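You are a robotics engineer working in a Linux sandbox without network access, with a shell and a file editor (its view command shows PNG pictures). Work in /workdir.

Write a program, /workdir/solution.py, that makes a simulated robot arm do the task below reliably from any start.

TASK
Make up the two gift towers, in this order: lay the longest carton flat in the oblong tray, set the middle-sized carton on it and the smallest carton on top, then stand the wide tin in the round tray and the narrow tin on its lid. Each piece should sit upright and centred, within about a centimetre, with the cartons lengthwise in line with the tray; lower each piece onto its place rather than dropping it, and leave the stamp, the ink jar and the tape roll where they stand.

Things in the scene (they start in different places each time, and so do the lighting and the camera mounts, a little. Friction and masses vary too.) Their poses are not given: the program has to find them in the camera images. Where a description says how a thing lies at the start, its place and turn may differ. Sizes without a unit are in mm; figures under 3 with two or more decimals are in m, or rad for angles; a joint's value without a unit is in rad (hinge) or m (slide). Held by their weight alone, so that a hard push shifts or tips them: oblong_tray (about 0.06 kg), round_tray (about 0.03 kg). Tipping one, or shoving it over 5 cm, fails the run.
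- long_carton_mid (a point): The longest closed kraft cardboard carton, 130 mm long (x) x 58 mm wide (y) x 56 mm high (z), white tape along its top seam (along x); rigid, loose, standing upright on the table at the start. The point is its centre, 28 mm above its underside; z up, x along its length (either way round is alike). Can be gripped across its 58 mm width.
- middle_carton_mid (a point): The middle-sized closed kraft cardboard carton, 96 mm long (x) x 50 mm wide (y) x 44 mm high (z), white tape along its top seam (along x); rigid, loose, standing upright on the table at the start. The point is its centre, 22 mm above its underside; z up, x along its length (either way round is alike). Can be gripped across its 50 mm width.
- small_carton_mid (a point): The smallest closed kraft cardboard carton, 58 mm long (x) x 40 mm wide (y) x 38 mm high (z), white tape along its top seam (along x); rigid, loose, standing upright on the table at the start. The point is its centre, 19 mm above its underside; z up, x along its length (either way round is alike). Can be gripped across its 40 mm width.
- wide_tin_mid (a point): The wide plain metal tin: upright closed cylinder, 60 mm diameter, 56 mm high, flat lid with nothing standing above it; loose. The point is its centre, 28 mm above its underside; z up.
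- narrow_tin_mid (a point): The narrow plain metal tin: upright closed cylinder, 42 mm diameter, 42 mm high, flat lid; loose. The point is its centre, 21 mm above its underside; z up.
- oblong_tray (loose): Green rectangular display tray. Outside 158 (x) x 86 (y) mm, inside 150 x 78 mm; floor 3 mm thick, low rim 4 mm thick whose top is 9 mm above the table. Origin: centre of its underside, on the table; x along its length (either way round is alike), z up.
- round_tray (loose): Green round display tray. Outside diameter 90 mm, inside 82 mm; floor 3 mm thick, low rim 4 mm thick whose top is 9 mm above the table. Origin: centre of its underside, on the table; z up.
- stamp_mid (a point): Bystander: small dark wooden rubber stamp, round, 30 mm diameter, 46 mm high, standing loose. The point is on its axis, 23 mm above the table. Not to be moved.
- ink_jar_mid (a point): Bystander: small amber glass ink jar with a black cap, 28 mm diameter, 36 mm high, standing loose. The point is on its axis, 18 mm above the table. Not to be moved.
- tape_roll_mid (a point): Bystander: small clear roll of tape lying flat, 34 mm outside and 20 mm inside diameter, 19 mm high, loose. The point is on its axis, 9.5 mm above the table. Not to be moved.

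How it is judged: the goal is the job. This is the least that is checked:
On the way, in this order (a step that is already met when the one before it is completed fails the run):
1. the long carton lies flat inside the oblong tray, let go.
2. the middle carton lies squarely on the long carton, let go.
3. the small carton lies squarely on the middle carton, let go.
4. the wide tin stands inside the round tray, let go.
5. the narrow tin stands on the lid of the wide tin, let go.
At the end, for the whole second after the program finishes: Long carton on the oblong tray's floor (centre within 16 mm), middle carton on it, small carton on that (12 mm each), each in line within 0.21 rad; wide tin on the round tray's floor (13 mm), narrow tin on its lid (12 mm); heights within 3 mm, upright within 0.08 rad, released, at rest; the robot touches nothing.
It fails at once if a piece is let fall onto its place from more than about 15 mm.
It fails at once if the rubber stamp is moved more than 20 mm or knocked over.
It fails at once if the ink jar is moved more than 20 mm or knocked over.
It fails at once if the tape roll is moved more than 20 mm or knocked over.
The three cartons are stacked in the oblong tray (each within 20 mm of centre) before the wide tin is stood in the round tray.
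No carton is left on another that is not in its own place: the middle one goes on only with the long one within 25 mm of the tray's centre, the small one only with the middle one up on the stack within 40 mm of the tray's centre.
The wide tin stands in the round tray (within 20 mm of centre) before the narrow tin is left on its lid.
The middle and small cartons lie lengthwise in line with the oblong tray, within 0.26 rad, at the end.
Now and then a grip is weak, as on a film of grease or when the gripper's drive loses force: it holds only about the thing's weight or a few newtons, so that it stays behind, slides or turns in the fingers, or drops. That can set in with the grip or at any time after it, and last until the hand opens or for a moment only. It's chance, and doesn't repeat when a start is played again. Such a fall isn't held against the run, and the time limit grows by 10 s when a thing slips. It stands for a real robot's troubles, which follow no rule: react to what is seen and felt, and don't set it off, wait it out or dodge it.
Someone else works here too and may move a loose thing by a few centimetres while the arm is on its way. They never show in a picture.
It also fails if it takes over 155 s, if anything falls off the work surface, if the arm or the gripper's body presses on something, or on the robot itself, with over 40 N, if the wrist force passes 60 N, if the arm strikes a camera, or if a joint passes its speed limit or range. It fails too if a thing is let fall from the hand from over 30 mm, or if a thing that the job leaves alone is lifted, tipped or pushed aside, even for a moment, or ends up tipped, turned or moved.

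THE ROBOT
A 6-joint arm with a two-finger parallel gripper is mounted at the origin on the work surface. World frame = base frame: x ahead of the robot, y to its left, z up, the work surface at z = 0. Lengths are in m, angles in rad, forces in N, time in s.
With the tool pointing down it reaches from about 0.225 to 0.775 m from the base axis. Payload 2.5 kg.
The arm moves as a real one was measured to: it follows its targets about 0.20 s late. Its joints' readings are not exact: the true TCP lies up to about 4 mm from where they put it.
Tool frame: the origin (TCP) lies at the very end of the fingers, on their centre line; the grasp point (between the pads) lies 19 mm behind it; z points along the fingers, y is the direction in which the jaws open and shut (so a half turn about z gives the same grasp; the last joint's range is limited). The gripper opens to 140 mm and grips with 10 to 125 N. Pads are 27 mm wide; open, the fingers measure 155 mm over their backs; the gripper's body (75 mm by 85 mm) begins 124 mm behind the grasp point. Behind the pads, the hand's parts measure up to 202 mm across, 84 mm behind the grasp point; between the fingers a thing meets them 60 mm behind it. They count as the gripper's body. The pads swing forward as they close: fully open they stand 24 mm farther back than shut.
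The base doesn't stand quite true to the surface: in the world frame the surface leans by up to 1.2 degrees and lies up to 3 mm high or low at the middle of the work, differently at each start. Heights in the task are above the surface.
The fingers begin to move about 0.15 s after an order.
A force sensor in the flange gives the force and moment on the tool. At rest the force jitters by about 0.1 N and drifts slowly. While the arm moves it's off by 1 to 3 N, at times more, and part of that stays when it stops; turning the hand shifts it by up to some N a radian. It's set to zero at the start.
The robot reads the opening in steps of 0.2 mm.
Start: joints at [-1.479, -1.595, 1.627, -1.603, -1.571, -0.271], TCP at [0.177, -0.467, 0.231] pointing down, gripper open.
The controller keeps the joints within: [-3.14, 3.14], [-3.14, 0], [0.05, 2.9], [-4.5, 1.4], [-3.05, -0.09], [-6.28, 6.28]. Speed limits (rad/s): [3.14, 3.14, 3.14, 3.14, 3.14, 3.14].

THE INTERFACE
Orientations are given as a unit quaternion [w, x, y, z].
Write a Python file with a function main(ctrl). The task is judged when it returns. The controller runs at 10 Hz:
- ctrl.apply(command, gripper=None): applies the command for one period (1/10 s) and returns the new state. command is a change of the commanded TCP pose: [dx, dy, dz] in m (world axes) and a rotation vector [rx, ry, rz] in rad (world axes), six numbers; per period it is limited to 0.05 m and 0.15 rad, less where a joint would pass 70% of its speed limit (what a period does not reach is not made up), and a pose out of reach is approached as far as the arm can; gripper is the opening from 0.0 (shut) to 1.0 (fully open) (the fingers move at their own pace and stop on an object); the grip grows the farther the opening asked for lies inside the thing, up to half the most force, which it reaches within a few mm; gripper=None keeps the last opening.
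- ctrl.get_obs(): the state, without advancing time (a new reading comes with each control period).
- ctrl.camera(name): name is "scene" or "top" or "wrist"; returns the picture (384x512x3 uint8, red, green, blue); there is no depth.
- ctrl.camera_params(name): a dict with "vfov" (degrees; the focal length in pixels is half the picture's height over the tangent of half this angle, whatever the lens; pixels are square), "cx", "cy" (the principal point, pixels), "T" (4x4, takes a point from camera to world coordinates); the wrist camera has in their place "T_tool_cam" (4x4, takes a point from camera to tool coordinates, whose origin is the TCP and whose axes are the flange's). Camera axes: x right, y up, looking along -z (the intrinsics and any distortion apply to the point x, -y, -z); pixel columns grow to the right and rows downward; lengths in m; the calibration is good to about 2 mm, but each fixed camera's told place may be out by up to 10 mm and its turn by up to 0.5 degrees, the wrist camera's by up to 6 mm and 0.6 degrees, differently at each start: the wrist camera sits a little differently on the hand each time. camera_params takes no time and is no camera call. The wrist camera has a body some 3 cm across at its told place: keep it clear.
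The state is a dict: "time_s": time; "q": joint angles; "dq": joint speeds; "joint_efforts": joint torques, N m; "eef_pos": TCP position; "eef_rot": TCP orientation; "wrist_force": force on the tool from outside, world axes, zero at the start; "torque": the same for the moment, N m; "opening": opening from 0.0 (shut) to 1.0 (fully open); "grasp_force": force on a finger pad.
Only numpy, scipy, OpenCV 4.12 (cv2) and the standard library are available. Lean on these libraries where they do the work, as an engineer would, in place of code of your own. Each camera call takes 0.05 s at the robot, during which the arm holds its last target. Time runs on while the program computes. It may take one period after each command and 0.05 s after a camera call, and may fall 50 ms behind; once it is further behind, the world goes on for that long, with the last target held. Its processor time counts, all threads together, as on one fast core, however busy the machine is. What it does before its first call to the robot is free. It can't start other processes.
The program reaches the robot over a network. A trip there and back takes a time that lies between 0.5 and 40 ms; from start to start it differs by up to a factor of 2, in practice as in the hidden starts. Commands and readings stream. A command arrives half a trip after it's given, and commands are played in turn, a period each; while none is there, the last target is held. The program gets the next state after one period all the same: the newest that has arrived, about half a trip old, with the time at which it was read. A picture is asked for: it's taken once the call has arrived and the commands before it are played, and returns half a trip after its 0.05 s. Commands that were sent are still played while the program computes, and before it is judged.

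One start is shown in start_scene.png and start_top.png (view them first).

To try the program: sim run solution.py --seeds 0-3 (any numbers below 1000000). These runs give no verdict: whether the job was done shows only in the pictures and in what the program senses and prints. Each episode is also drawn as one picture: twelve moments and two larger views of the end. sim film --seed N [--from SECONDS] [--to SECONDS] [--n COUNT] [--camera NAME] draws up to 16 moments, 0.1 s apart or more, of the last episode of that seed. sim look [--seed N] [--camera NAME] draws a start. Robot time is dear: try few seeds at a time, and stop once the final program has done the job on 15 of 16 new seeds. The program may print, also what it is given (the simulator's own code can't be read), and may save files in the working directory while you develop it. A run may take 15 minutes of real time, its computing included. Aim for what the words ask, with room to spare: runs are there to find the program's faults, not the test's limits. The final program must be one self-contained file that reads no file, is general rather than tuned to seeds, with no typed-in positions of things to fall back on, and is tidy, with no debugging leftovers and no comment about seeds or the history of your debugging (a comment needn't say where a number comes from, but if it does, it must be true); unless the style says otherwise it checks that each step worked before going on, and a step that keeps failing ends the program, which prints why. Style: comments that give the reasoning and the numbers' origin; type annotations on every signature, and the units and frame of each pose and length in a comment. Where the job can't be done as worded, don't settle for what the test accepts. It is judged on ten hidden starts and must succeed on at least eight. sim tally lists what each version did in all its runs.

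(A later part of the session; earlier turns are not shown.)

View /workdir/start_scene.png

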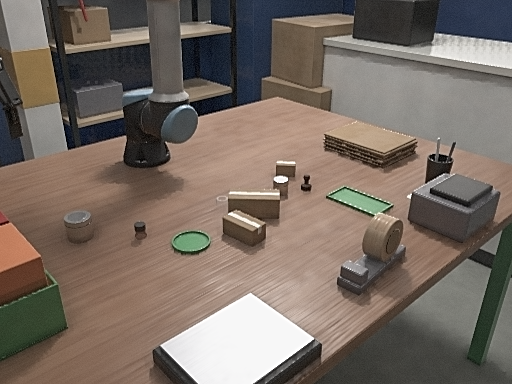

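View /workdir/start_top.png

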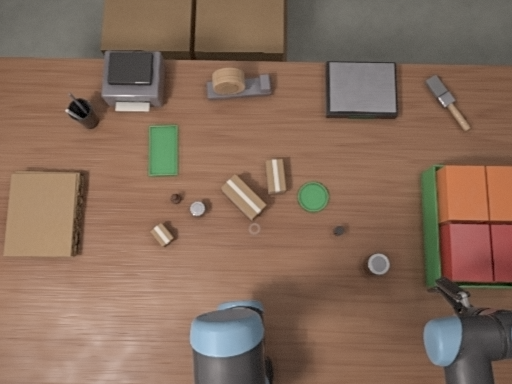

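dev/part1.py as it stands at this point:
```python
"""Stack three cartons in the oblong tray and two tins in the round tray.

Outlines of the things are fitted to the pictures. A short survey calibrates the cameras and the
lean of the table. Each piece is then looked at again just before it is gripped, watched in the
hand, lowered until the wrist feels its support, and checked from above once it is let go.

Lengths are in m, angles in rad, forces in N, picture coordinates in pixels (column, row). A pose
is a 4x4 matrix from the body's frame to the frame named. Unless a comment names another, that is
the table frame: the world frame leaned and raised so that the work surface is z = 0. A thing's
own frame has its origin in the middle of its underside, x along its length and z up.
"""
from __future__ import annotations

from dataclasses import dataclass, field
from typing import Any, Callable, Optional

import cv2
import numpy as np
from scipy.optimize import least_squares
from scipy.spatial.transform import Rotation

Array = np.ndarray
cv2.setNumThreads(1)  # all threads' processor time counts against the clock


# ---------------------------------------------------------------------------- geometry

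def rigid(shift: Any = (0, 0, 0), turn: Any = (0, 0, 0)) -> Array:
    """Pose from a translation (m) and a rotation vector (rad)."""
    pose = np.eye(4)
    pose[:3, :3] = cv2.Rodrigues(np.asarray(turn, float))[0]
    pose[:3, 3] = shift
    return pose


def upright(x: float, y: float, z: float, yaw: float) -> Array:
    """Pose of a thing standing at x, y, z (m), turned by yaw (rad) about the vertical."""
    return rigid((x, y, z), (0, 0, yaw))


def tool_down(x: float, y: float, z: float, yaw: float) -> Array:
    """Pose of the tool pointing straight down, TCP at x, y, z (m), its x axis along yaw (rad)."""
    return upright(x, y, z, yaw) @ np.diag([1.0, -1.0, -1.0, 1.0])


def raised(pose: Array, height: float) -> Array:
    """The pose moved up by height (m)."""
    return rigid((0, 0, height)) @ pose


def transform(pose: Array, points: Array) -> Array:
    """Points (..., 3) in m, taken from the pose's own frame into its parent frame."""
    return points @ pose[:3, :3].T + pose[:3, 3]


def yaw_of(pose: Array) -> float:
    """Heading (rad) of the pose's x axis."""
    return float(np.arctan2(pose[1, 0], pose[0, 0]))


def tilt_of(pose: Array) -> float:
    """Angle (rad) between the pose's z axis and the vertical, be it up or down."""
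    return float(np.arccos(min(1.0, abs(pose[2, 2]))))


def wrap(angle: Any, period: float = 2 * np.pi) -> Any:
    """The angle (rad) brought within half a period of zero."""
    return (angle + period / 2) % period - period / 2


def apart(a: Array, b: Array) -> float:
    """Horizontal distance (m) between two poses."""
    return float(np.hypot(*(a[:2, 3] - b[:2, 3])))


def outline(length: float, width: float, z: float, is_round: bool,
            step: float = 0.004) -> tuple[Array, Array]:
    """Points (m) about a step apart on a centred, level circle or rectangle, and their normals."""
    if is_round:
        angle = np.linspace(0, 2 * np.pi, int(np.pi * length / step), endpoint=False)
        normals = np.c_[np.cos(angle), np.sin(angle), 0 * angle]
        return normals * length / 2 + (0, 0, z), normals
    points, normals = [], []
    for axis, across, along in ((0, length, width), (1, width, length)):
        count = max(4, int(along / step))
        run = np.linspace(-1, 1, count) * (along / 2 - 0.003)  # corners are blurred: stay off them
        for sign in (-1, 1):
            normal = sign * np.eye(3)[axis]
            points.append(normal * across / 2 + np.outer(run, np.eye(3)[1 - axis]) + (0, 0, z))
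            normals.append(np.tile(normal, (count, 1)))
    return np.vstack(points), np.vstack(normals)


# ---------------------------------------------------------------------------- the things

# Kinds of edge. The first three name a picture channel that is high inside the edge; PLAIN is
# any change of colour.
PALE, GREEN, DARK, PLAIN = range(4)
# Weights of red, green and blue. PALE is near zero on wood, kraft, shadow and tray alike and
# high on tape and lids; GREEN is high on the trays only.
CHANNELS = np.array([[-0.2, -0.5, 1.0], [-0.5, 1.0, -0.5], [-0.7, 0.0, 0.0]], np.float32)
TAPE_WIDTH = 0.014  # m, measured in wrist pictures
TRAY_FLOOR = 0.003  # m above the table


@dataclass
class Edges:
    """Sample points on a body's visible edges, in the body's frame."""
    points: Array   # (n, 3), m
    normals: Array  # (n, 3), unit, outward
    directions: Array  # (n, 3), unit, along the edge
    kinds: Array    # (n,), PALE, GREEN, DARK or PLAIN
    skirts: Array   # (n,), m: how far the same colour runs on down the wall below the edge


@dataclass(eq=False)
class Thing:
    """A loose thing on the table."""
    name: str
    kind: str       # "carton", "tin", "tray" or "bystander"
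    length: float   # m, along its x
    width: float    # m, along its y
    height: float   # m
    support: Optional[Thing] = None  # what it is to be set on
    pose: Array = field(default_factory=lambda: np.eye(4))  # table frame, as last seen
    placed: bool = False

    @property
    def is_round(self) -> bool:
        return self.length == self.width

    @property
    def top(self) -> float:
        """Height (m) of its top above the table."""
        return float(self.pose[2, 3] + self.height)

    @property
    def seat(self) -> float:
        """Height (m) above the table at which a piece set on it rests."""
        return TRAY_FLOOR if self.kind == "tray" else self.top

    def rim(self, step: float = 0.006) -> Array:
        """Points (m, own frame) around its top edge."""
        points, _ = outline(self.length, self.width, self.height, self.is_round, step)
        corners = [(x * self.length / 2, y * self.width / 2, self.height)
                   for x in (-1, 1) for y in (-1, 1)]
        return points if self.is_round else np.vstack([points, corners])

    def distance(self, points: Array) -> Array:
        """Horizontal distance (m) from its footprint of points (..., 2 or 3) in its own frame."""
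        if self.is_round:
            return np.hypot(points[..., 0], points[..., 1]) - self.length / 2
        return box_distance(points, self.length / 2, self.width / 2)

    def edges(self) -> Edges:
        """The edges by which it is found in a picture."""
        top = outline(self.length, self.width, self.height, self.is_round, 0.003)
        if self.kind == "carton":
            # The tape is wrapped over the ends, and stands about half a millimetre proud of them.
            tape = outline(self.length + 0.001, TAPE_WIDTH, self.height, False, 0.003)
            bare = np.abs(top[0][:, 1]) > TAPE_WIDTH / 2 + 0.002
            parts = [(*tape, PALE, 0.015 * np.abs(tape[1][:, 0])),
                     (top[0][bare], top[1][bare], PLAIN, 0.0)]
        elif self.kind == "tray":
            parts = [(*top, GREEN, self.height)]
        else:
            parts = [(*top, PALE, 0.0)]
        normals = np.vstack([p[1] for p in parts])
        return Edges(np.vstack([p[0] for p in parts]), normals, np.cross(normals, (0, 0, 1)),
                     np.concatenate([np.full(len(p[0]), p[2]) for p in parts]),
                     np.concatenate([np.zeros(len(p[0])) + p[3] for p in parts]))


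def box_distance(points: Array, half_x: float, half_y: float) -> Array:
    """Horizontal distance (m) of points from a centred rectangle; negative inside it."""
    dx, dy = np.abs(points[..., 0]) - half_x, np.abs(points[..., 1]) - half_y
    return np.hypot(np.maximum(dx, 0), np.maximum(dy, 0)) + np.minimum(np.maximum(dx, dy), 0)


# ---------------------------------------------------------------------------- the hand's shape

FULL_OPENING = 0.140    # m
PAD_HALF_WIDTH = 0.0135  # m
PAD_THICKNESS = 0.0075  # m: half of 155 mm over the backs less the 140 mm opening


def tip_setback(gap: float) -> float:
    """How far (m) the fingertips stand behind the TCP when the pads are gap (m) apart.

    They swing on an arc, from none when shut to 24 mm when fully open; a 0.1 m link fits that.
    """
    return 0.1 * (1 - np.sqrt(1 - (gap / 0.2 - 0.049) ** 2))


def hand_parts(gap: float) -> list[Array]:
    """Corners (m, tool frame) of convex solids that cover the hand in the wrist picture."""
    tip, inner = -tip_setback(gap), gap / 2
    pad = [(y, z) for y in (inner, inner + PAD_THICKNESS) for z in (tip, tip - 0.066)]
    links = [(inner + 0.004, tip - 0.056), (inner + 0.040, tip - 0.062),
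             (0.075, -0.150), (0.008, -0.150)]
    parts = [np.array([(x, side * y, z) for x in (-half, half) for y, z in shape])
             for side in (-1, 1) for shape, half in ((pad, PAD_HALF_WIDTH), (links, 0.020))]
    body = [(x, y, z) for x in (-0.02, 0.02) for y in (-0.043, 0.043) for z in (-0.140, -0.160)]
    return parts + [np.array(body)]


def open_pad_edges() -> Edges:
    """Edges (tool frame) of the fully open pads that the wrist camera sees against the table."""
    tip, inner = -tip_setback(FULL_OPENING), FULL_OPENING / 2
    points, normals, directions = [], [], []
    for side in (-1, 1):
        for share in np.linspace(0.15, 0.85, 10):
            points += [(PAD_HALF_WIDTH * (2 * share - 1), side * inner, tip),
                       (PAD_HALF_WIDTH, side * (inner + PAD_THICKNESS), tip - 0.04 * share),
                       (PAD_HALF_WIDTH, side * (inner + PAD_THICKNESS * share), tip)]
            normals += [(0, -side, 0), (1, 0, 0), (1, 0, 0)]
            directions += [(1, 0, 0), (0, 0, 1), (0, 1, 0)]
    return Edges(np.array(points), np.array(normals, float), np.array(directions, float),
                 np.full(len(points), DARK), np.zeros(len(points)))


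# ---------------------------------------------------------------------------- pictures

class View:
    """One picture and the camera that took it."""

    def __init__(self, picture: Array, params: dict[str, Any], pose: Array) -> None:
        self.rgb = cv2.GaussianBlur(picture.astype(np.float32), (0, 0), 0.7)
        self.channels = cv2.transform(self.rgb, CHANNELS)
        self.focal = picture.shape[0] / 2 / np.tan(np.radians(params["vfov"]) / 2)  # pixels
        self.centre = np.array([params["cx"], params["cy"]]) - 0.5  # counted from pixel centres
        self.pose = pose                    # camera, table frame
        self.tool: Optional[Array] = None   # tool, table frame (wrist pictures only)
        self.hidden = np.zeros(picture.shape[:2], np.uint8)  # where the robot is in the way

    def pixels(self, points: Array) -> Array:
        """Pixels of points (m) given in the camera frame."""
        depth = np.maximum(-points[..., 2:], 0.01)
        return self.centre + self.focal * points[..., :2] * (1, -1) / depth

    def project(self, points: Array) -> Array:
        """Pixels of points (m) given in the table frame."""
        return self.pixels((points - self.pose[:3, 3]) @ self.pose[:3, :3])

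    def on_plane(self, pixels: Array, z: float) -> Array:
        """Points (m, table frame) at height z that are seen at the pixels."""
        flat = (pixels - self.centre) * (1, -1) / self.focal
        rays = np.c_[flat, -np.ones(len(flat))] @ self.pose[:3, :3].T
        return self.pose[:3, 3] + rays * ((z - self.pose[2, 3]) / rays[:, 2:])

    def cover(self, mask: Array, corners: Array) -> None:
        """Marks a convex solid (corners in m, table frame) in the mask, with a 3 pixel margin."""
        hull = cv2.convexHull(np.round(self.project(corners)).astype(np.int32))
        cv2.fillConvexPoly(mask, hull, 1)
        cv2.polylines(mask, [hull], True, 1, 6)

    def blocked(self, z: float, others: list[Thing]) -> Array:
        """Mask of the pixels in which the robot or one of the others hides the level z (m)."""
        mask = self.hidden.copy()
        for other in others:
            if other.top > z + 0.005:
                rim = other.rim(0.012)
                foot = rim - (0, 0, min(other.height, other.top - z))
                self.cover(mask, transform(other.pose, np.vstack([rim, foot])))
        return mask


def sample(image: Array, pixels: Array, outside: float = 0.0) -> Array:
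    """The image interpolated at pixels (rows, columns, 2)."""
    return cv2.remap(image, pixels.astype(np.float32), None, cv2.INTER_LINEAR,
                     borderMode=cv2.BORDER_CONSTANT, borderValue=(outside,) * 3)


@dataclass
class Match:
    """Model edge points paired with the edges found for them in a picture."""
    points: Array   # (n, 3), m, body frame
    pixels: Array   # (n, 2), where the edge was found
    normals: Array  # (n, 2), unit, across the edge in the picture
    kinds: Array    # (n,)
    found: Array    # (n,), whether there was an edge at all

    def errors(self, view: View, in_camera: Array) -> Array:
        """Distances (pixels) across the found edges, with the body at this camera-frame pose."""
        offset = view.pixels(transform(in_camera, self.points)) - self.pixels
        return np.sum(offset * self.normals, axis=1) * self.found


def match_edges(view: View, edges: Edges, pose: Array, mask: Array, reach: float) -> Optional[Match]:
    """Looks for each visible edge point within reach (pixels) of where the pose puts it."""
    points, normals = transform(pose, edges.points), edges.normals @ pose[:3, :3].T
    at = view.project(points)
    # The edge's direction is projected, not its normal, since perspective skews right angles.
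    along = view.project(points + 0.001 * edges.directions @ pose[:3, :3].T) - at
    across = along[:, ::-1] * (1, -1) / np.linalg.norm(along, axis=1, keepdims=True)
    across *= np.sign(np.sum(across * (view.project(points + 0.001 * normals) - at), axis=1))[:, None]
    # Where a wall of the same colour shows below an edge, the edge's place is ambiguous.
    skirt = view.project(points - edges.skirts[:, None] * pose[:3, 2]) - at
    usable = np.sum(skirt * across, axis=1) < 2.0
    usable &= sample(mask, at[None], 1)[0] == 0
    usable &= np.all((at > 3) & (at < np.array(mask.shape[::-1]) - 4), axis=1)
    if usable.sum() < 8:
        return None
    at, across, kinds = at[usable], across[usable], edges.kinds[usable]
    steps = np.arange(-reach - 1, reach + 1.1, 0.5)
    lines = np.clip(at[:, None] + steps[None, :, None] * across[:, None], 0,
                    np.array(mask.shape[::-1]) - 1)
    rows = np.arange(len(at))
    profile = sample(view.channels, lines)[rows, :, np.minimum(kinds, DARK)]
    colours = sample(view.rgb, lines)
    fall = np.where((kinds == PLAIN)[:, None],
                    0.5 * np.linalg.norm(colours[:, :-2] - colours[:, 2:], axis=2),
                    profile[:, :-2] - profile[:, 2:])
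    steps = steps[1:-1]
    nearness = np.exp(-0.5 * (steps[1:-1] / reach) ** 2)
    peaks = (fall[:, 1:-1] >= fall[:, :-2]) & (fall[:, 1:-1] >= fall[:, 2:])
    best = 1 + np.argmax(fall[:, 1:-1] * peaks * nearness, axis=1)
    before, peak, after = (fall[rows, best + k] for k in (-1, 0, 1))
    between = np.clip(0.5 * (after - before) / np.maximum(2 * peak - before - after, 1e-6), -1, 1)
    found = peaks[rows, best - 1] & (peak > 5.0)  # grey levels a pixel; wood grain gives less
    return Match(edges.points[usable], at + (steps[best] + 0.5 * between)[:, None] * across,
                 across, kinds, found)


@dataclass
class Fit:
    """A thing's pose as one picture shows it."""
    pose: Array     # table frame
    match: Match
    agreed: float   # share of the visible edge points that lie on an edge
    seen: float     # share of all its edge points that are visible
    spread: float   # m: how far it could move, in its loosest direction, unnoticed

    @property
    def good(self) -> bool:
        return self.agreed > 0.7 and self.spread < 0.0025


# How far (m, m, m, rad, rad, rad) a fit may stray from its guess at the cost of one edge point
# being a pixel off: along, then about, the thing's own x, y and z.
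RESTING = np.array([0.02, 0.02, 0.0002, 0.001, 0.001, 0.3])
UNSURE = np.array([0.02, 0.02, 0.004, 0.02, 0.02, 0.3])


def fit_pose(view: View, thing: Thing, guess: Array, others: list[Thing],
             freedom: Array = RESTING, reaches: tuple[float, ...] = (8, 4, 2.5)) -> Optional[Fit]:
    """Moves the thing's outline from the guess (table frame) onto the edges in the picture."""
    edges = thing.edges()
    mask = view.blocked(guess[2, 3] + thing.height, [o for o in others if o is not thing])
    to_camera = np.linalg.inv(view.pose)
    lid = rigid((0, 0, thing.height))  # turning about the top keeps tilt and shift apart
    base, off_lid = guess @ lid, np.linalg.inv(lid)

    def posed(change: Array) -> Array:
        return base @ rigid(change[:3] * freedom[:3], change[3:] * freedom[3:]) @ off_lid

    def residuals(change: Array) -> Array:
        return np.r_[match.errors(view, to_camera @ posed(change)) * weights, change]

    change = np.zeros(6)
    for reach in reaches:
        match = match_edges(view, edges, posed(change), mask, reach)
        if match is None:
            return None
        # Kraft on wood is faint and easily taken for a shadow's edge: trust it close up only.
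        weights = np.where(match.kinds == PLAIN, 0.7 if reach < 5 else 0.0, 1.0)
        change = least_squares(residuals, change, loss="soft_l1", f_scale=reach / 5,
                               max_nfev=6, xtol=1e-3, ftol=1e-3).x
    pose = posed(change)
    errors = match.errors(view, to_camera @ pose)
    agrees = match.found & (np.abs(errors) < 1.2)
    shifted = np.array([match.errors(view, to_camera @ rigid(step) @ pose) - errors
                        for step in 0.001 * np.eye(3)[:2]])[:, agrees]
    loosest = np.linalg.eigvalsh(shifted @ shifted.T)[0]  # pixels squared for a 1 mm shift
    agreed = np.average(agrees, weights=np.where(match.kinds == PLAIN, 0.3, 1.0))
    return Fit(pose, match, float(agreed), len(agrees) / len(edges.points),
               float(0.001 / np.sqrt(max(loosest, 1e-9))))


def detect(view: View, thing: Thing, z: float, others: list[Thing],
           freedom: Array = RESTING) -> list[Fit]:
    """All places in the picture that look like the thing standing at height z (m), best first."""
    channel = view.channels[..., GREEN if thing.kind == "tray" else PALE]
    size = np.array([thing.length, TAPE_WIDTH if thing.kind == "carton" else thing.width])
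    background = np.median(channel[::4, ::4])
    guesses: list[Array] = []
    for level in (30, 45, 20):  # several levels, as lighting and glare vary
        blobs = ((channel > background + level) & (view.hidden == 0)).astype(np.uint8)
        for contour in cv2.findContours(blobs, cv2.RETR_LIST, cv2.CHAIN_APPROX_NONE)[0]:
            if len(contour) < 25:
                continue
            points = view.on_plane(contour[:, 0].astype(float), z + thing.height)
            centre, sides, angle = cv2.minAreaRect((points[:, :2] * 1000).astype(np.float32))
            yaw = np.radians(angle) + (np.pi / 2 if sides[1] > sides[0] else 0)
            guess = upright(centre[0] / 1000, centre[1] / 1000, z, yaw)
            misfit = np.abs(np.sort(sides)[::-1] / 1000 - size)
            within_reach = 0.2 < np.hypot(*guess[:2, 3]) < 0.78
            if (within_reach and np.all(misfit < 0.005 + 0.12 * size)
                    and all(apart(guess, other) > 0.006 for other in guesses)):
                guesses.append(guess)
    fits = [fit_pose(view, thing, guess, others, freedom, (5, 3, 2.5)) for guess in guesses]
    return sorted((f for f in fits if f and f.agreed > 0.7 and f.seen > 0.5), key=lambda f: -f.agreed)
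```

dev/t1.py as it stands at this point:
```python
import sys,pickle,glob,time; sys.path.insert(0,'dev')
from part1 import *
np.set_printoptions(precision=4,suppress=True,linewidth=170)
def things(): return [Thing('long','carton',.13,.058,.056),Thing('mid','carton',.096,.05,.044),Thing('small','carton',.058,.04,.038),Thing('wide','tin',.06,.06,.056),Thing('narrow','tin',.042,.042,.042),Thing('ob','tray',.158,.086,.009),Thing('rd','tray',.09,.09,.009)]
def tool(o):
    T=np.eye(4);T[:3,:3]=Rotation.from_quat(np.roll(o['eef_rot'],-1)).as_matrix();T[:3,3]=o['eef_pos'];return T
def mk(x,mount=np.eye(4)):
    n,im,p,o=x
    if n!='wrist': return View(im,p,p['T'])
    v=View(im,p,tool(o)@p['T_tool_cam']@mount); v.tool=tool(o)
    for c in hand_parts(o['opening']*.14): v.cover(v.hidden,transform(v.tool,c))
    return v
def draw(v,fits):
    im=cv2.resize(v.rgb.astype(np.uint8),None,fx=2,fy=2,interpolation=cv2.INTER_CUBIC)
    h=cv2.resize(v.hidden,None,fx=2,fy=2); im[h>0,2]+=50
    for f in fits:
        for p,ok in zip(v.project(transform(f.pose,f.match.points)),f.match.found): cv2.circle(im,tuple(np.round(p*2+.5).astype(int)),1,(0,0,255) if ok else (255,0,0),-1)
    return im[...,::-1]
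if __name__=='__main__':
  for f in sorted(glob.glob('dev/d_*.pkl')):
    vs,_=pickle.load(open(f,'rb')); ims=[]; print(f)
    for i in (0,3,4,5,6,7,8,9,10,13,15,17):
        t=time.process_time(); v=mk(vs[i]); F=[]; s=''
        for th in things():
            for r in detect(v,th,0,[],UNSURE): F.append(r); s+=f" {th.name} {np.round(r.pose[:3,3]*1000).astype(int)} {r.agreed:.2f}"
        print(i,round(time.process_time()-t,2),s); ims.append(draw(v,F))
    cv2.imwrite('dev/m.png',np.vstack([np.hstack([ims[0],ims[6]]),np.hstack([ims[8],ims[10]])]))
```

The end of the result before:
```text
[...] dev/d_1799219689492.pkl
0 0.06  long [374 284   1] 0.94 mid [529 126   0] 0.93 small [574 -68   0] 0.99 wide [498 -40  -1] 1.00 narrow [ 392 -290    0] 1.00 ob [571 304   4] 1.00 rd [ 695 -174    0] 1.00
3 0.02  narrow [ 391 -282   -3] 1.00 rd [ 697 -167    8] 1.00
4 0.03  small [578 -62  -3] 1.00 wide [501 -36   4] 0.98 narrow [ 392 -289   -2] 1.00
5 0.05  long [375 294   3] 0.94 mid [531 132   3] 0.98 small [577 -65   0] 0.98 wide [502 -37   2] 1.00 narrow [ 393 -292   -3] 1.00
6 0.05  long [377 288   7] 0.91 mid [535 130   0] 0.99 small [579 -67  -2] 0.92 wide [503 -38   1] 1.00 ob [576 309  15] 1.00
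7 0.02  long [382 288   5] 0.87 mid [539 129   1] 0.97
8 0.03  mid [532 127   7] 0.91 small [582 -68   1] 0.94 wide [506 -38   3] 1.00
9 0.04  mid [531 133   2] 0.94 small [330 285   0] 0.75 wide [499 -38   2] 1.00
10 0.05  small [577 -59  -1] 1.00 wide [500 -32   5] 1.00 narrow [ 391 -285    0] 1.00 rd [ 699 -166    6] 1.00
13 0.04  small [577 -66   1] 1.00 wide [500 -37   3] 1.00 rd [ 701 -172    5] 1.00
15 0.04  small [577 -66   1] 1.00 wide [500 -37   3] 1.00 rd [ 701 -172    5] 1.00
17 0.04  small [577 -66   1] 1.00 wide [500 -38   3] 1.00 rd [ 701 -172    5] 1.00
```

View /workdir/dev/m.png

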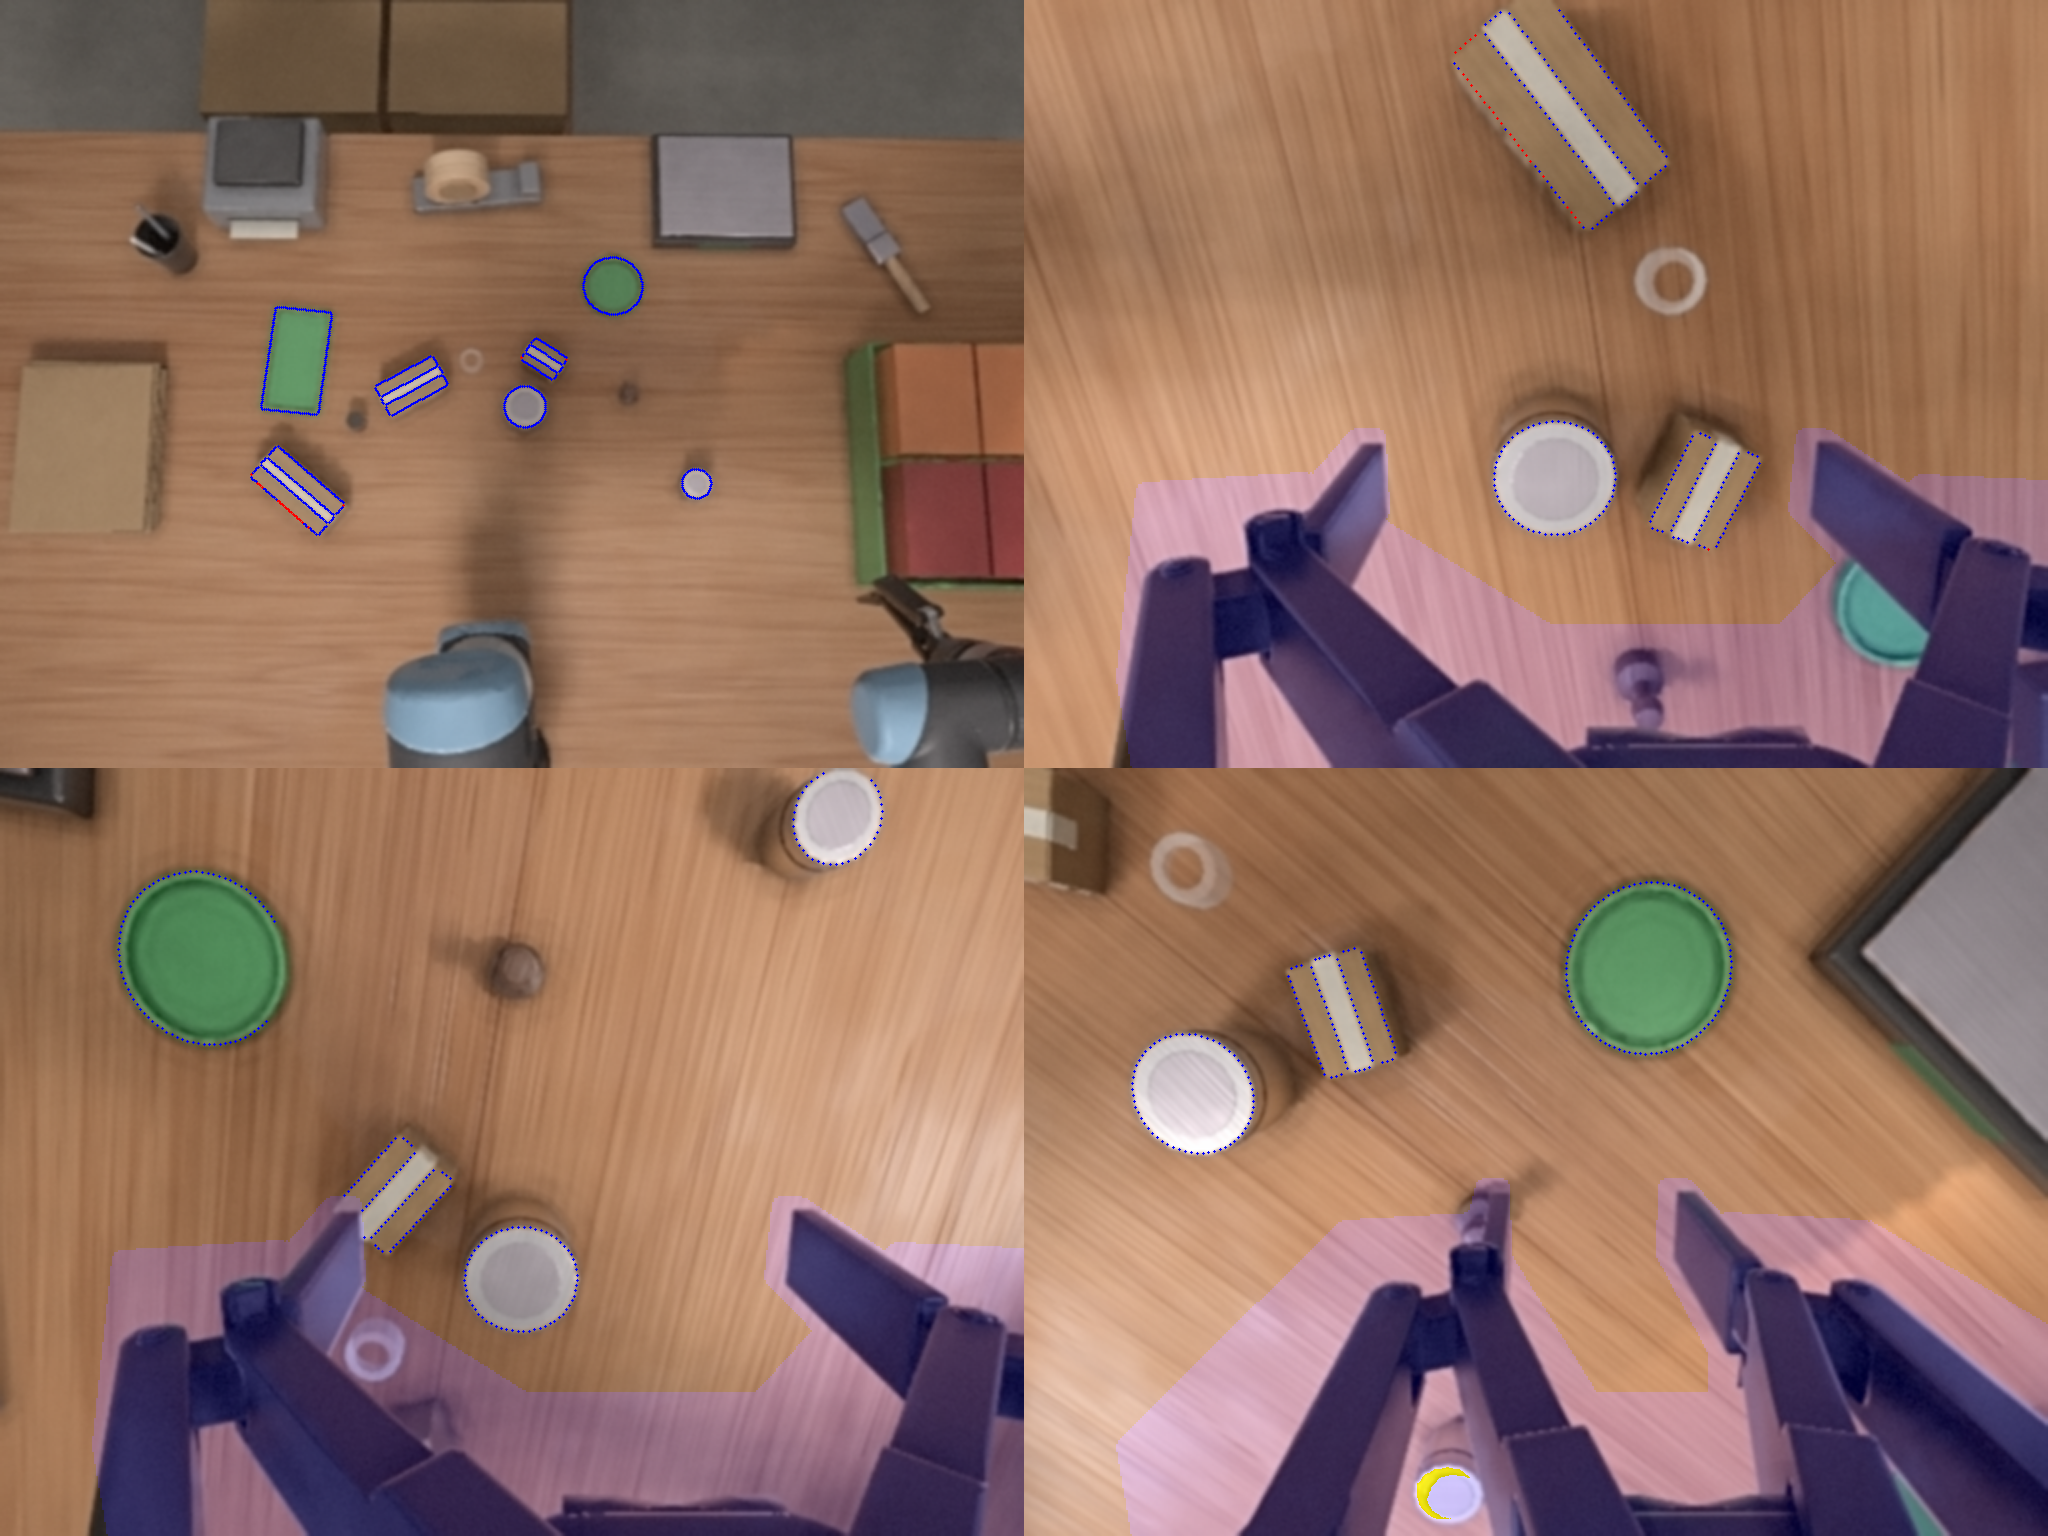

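```bash
cd /workdir; python3 - <<'E'
s=open('/workdir/dev/part1.py').read()
s=s.replace('''    links = [(inner + 0.004, tip - 0.056), (inner + 0.040, tip - 0.062),
             (0.075, -0.150), (0.008, -0.150)]''','''    links = [(inner + 0.002, tip - 0.064), (inner + 0.032, tip - 0.074),
             (0.068, -0.160), (0.010, -0.160)]''').replace("(links, 0.020)","(links, 0.016)")
s=s.replace("for x in (-0.02, 0.02) for y in (-0.043, 0.043) for z in (-0.140, -0.160)","for x in (-0.016, 0.016) for y in (-0.043, 0.043) for z in (-0.150, -0.170)")
s=s.replace('''    guesses: list[Array] = []
''','''    # A cut-off carton would pass for a shorter one, so a blob has to be clear of these pixels.
    cutting = cv2.dilate(view.hidden, np.ones((3, 3)), borderType=cv2.BORDER_CONSTANT, borderValue=1)
    guesses: list[Array] = []
''').replace("if len(contour) < 25:","if len(contour) < 25 or cutting[contour[:, 0, 1], contour[:, 0, 0]].any():")
s+='''

# ---------------------------------------------------------------------------- calibration

def calibrate(views: list[View], sightings: list[tuple[View, Thing, Fit]],
              nominal_mount: Array) -> tuple[Array, Array]:
    """Bundle adjustment over the survey, whose views are still posed in the world frame.

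    Returns the table frame (in the world) and the wrist camera's mount (in the tool frame), and
    leaves the things and the views posed in the table frame. Wrist pictures at different yaws
    show the mount's sideways error, the open pads its height, and parallax the table's lean.
    """
    things = list({thing: None for _, thing, _ in sightings})
    wrist_views = [view for view in views if view.tool is not None]
    # Expected errors (m, rad), from the stated bounds: mount, top camera, table (height, lean).
    sigma = np.r_[[0.004] * 3, [0.006] * 3, [0.006] * 3, [0.005] * 3, 0.005, 0.012, 0.012,
                  np.tile([0.03, 0.03, 0.3], len(things))]

    def unpack(scaled: Array) -> tuple[Array, Array, dict[View, Array], dict[Thing, Array]]:
        v = scaled * sigma
        mount = nominal_mount @ rigid(v[0:3], v[3:6])
        table = rigid((0.5, 0, v[12]), (v[13], v[14], 0)) @ rigid((-0.5, 0, 0))
        to_table = np.linalg.inv(table)
        cameras = {view: to_table @ (view.pose @ rigid(v[6:9], v[9:12]) if view.tool is None
                                     else view.tool @ mount) for view in views}
        poses = {thing: upright(thing.pose[0, 3] + dx, thing.pose[1, 3] + dy, 0, yaw_of(thing.pose) + turn)
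                 for thing, (dx, dy, turn) in zip(things, v[15:].reshape(-1, 3))}
        return table, mount, cameras, poses

    # An outline fits either way round: each sighting keeps its own end-for-end (or, if round, any) turn.
    turns = []
    for _, thing, fit in sightings:
        turn = yaw_of(fit.pose) - yaw_of(thing.pose)
        turns.append(upright(0, 0, 0, turn if thing.is_round else turn - wrap(turn, np.pi)))

    def residuals(scaled: Array) -> Array:
        _, mount, cameras, poses = unpack(scaled)
        inverse = {view: np.linalg.inv(camera) for view, camera in cameras.items()}
        errors = [fit.match.errors(view, inverse[view] @ poses[thing] @ turn)
                  for (view, thing, fit), turn in zip(sightings, turns)]
        errors += [match.errors(view, np.linalg.inv(mount)) for view, match in pads]
        return np.concatenate(errors + [2 * scaled])

    pads: list[tuple[View, Match]] = []
    scaled = np.zeros(len(sigma))
    for loss, pad_reach in (("soft_l1", 8), ("cauchy", 3), ("cauchy", 0)):
        scaled = least_squares(residuals, scaled, loss=loss, max_nfev=7, ftol=1e-3).x
        table, mount, cameras, poses = unpack(scaled)
        if pad_reach:
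            # Matched as the camera now seems to sit: the tool is put where that camera sees it.
            found = [(view, match_edges(view, open_pad_edges(), view.pose @ np.linalg.inv(mount),
                                        0 * view.hidden, pad_reach)) for view in wrist_views]
            pads = [(view, match) for view, match in found if match]
    for view in views:
        view.pose = cameras[view]
    for thing in things:
        thing.pose = poses[thing]
    return table, mount


def find_bystanders(views: list[View], things: list[Thing]) -> list[Thing]:
    """Finds the stamp, the ink jar and the tape roll in a map averaged over all the views.

    Averaging suppresses glare, which moves with the viewpoint. They are only ever kept clear of,
    so the two dark ones are not told apart and both get the stamp's larger size.
    """
    cell = 0.002  # m
    grid = np.stack(np.meshgrid(np.arange(0.22, 0.76, cell), np.arange(-0.48, 0.48, cell),
                                [0.017], indexing="ij"), axis=-1)[:, :, 0]
    total, weight = np.zeros(grid.shape, np.float32), np.full(grid.shape[:2], 1e-6, np.float32)
    for view in views:
        pixels = view.project(grid)
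        clear = sample(view.blocked(0.0, things), pixels, 1) == 0
        total += sample(view.rgb, pixels) * clear[..., None]
        weight += clear
    colour = total / weight[..., None]
    free = (weight > 0.5) & (np.hypot(grid[..., 0], grid[..., 1]) < 0.75)
    colour[~free] = np.median(colour[free][::7], axis=0)
    radius = np.hypot(*np.mgrid[-14:15, -14:15]) * cell
    bearing = np.arctan2(*np.mgrid[-14:15, -14:15])

    def mean_over(image: Array, region: Array) -> Array:
        return cv2.filter2D(image, -1, (region / region.sum()).astype(np.float32))

    # Each is less reddish than the wood, and stands out all the way round, which no shadow does.
    warmth, pale = colour[..., 0] - colour[..., 2], colour @ CHANNELS[PALE]
    sectors = [np.abs(wrap(bearing - k * np.pi / 3)) < np.pi / 6 for k in range(6)]
    around = [mean_over(warmth, s & (radius > 0.019) & (radius < 0.028)) for s in sectors]
    dark = np.sort(around, axis=0)[1] - mean_over(warmth, radius < 0.011)
    band = [mean_over(pale, s & (radius > 0.010) & (radius < 0.017)) for s in sectors]
    ring = np.min(band, axis=0) - np.maximum(mean_over(pale, radius < 0.007),
                                             mean_over(pale, (radius > 0.021) & (radius < 0.028)))
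    found = []
    for name, score, size, height in (("stamp or jar", dark, 0.030, 0.046),
                                      ("stamp or jar", dark, 0.030, 0.046),
                                      ("tape roll", ring, 0.034, 0.019)):
        best = np.unravel_index(np.argmax(np.where(free, score, -np.inf)), free.shape)
        found.append(Thing(name, "bystander", size, size, height, pose=upright(*grid[best][:2], 0, 0)))
        free &= np.linalg.norm(grid - grid[best], axis=-1) > 0.032
    DBG.update(colour=colour,dark=dark,ring=ring)
    return found
DBG={}
'''
open('/workdir/dev/part1.py','w').write(s)
E
cat > dev/t2.py <<'E'
from t1 import *
rows=[]
for f in sorted(glob.glob('dev/d_*.pkl')):
  vs,_=pickle.load(open(f,'rb')); print(f)
  for sel in [(0,3,5,7),(0,3,4,5,6,7,8,9,10,11)]:
    t=time.process_time()
    V=[mk(vs[i]) for i in sel]; Th=things(); S=[]
    for th in Th:
        ss=[(v,th,r) for v in V for r in detect(v,th,0,[],UNSURE)[:1]]
        p=ss[0][2].pose; th.pose=upright(p[0,3],p[1,3],0,yaw_of(p)); S+=ss
    nom=vs[2][2]['T_tool_cam']
    table,mount=calibrate(V,S,nom)
    t1=time.process_time()
    by=find_bystanders(V,Th)
    print('t',t1-t,time.process_time()-t1,'mount',(mount-nom)[:3,3]*1000,np.degrees(Rotation.from_matrix(mount[:3,:3]@nom[:3,:3].T).as_rotvec()),'table',transform(table,np.array([.5,0,0]))[2]*1000,np.degrees(table[:2,2]))
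    if len(sel)==4:
        c=DBG['colour'].astype(np.uint8)[...,::-1].copy()
        for b in by: cv2.circle(c,(int((b.pose[1,3]+.48)/.002),int((b.pose[0,3]-.22)/.002)),14,(255,0,0))
        g=lambda a,k: cv2.cvtColor(np.clip(a*k,0,255).astype(np.uint8),cv2.COLOR_GRAY2BGR)
        rows.append(np.hstack([c,g(DBG['dark'],5),g(DBG['ring'],20)]))
  for th in Th:
    s=''
    for v,t_,r in S:
        if t_ is th:
            q=fit_pose(v,th,th.pose,Th)
            e=q.match.errors(v,np.linalg.inv(v.pose)@q.pose); m=q.match
            d=np.linalg.norm(v.pose[:3,3]-th.pose[:3,3]-(0,0,th.height))/v.focal*1000
            side=(m.kinds==PALE)&(np.abs(m.points[:,0])<th.length/2-.001) if th.kind=='carton' else m.found
            s+=f" {np.round((q.pose-th.pose)[:2,3]*1000,1)} b{-np.median(e[side])*d:.1f}"
    print(th.name,s)
  v=V[3]; m=match_edges(v,open_pad_edges(),v.pose@np.linalg.inv(mount),0*v.hidden,3); print('pad',m.errors(v,np.linalg.inv(mount)).reshape(2,10,3).mean(1).ravel())
cv2.imwrite('dev/m.png',np.vstack(rows))
cv2.imwrite('dev/z.png',np.hstack([draw(mk(vs[i],np.linalg.inv(nom)@mount),[]) for i in (11,15)]))
E
OMP_NUM_THREADS=1 python3 dev/t2.py
```

View /workdir/dev/m.png

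View /workdir/dev/z.png

```text
dev/d_1799219670891.pkl
t 0.434164004 0.14716689300000008 mount [ 5.5914 -1.9873  0.0018] [ 0.1574 -0.0076 -0.1522] table -2.1234603856766077 [-0.9416 -0.8781]
t 0.762545757 0.17172239300000003 mount [ 5.923  -1.8122 -0.2069] [ 0.1998 -0.0784 -0.0942] table -1.4754411916105976 [-0.4467 -0.668 ]
long  [-15.7   8.2] b-0.2 [-6.9 11.8] b-0.5 [ 0.4 -0.3] b-0.9 [-0.2  0.1] b-0.8 [-0.1  0. ] b-0.9
mid  [-0.1 -0. ] b-0.1
small  [ 0.7 -0.6] b-0.4 [-0.3 -0.1] b-1.3 [0.2 0.2] b-0.9 [-0.1  0.1] b-0.8 [ 0.4 -0.2] b-0.8 [-0.4  0. ] b-1.0
wide  [ 0.7 -0.7] b-0.0 [ 0.2 -0.1] b-0.1 [0.3 0. ] b-0.4 [-0.2  0.4] b0.0 [0.2 0.1] b0.0 [-0.  -0.1] b0.0 [-0.3 -0.3] b-0.0 [-0.4  0.5] b-0.0
narrow  [ 0.6 -0.3] b0.0 [0.3 0.2] b-0.0 [-0. -0.] b0.1 [ 0.3 -0.3] b-0.0 [-0.6  0.2] b0.0
ob  [0.1 0. ] b1.3
rd  [ 0.3 -1.1] b0.0 [0.4 0.4] b0.2 [-0.1  0.1] b0.3 [-0.  -0.1] b0.3
pad [ 0.567   0.2993 -0.8339  0.6312  0.2901 -0.5474]
dev/d_1799219688205.pkl
t 0.504157137 0.12706500600000004 mount [-2.3865 -2.8878 -1.513 ] [-0.0221 -0.1692 -0.0528] table -0.7749535273945223 [-0.9782 -1.0355]
t 0.996587909 0.1653690860000001 mount [-2.6749 -3.0165 -1.5369] [-0.0201 -0.0985 -0.0696] table -1.650381887142116 [-0.8097 -0.7702]
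long  [-0.3 -0.5] b-0.3 [0.5 0.3] b-0.7 [-0.1 -0.1] b-0.9 [ 0.1 -0.1] b-0.9
mid  [0.3 0.4] b-0.4 [ 0.3 -0.4] b-1.0 [0.4 0. ] b-0.9 [-0.   0.4] b-1.2 [ 0.4 -0.3] b-0.8 [-0.4 -0.4] b-0.9 [-0.5  0.3] b-0.9 [-0.4 -0.1] b-1.0
small  [-1.4  3.1] b-0.8 [ 0.  -0.6] b-0.9 [-0.1 -0.1] b-1.0 [0.1 0.3] b-0.9
wide  [ 0.9 -0.6] b-0.0 [-0.1  0.4] b-0.0 [-0.2 -0.1] b-0.2 [ 0.  -0.2] b-0.4
narrow  [ 0.9 -2.5] b0.2 [-0.7 -0.7] b-0.0
ob  [-0.6  0.6] b0.5 [-0.9 -1.3] b0.6 [-0.5  0.1] b0.3 [0.2 0.1] b0.2
rd  [-0.3 -1.3] b0.0 [0.  0.2] b0.3
pad [ 0.6274  0.1377 -0.9706  0.4269  0.5764 -0.4813]
dev/d_1799219689492.pkl
t 0.43286599400000014 0.1262269869999999 mount [ 1.2321 -3.1762  4.9018] [-0.2278  0.1547  0.3087] table 0.7662501848415464 [ 0.1209 -0.003 ]
t 0.8544763079999997 0.1678598890000007 mount [ 1.769  -2.7611  3.9547] [-0.115   0.0598  0.3122] table 2.2249030140939223 [-0.029  -0.0593]
long  [-0.7 -1.7] b-0.7 [0.1 0.5] b-0.7
mid  [-0.8 -0. ] b-0.6 [0.5 0.2] b-1.0 [-0.1  0.4] b-1.0 [0.  0.2] b-0.9 [-0.2 -0.4] b-1.0 [-0.2 -0.2] b-0.9
small  [0.2 1. ] b-0.8 [ 0.  -0.5] b-1.1 [0.3 0.5] b-1.1 [0.3 0.2] b-0.7 [ 0.2 -0.1] b-0.8 [-0.4 -0.4] b-1.0
wide  [0.4 0.5] b-0.1 [ 0.2 -0.2] b-0.2 [0.5 0.2] b-0.0 [0.1 1.2] b-0.0 [ 0.4 -0.2] b-0.0 [ 0.1 -0.4] b-0.0 [-0.2 -0.4] b-0.0 [-0.2  0.1] b-0.0 [-0.7 -0.2] b-0.0
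narrow  [1.4 0.4] b-0.1 [0.  0.1] b-0.0 [-0.1 -0.4] b-0.5 [0.2 0.6] b0.0 [-0.3 -0.5] b-0.3
ob  [-0.  0.] b0.5
rd  [0.4 1.4] b0.1 [ 0.4 -0. ] b0.2 [-0.1 -0. ] b-0.0 [-0.1 -0.1] b0.0
pad [ 1.1372  0.2991 -0.0033  0.7899  0.0038 -0.2193]
```

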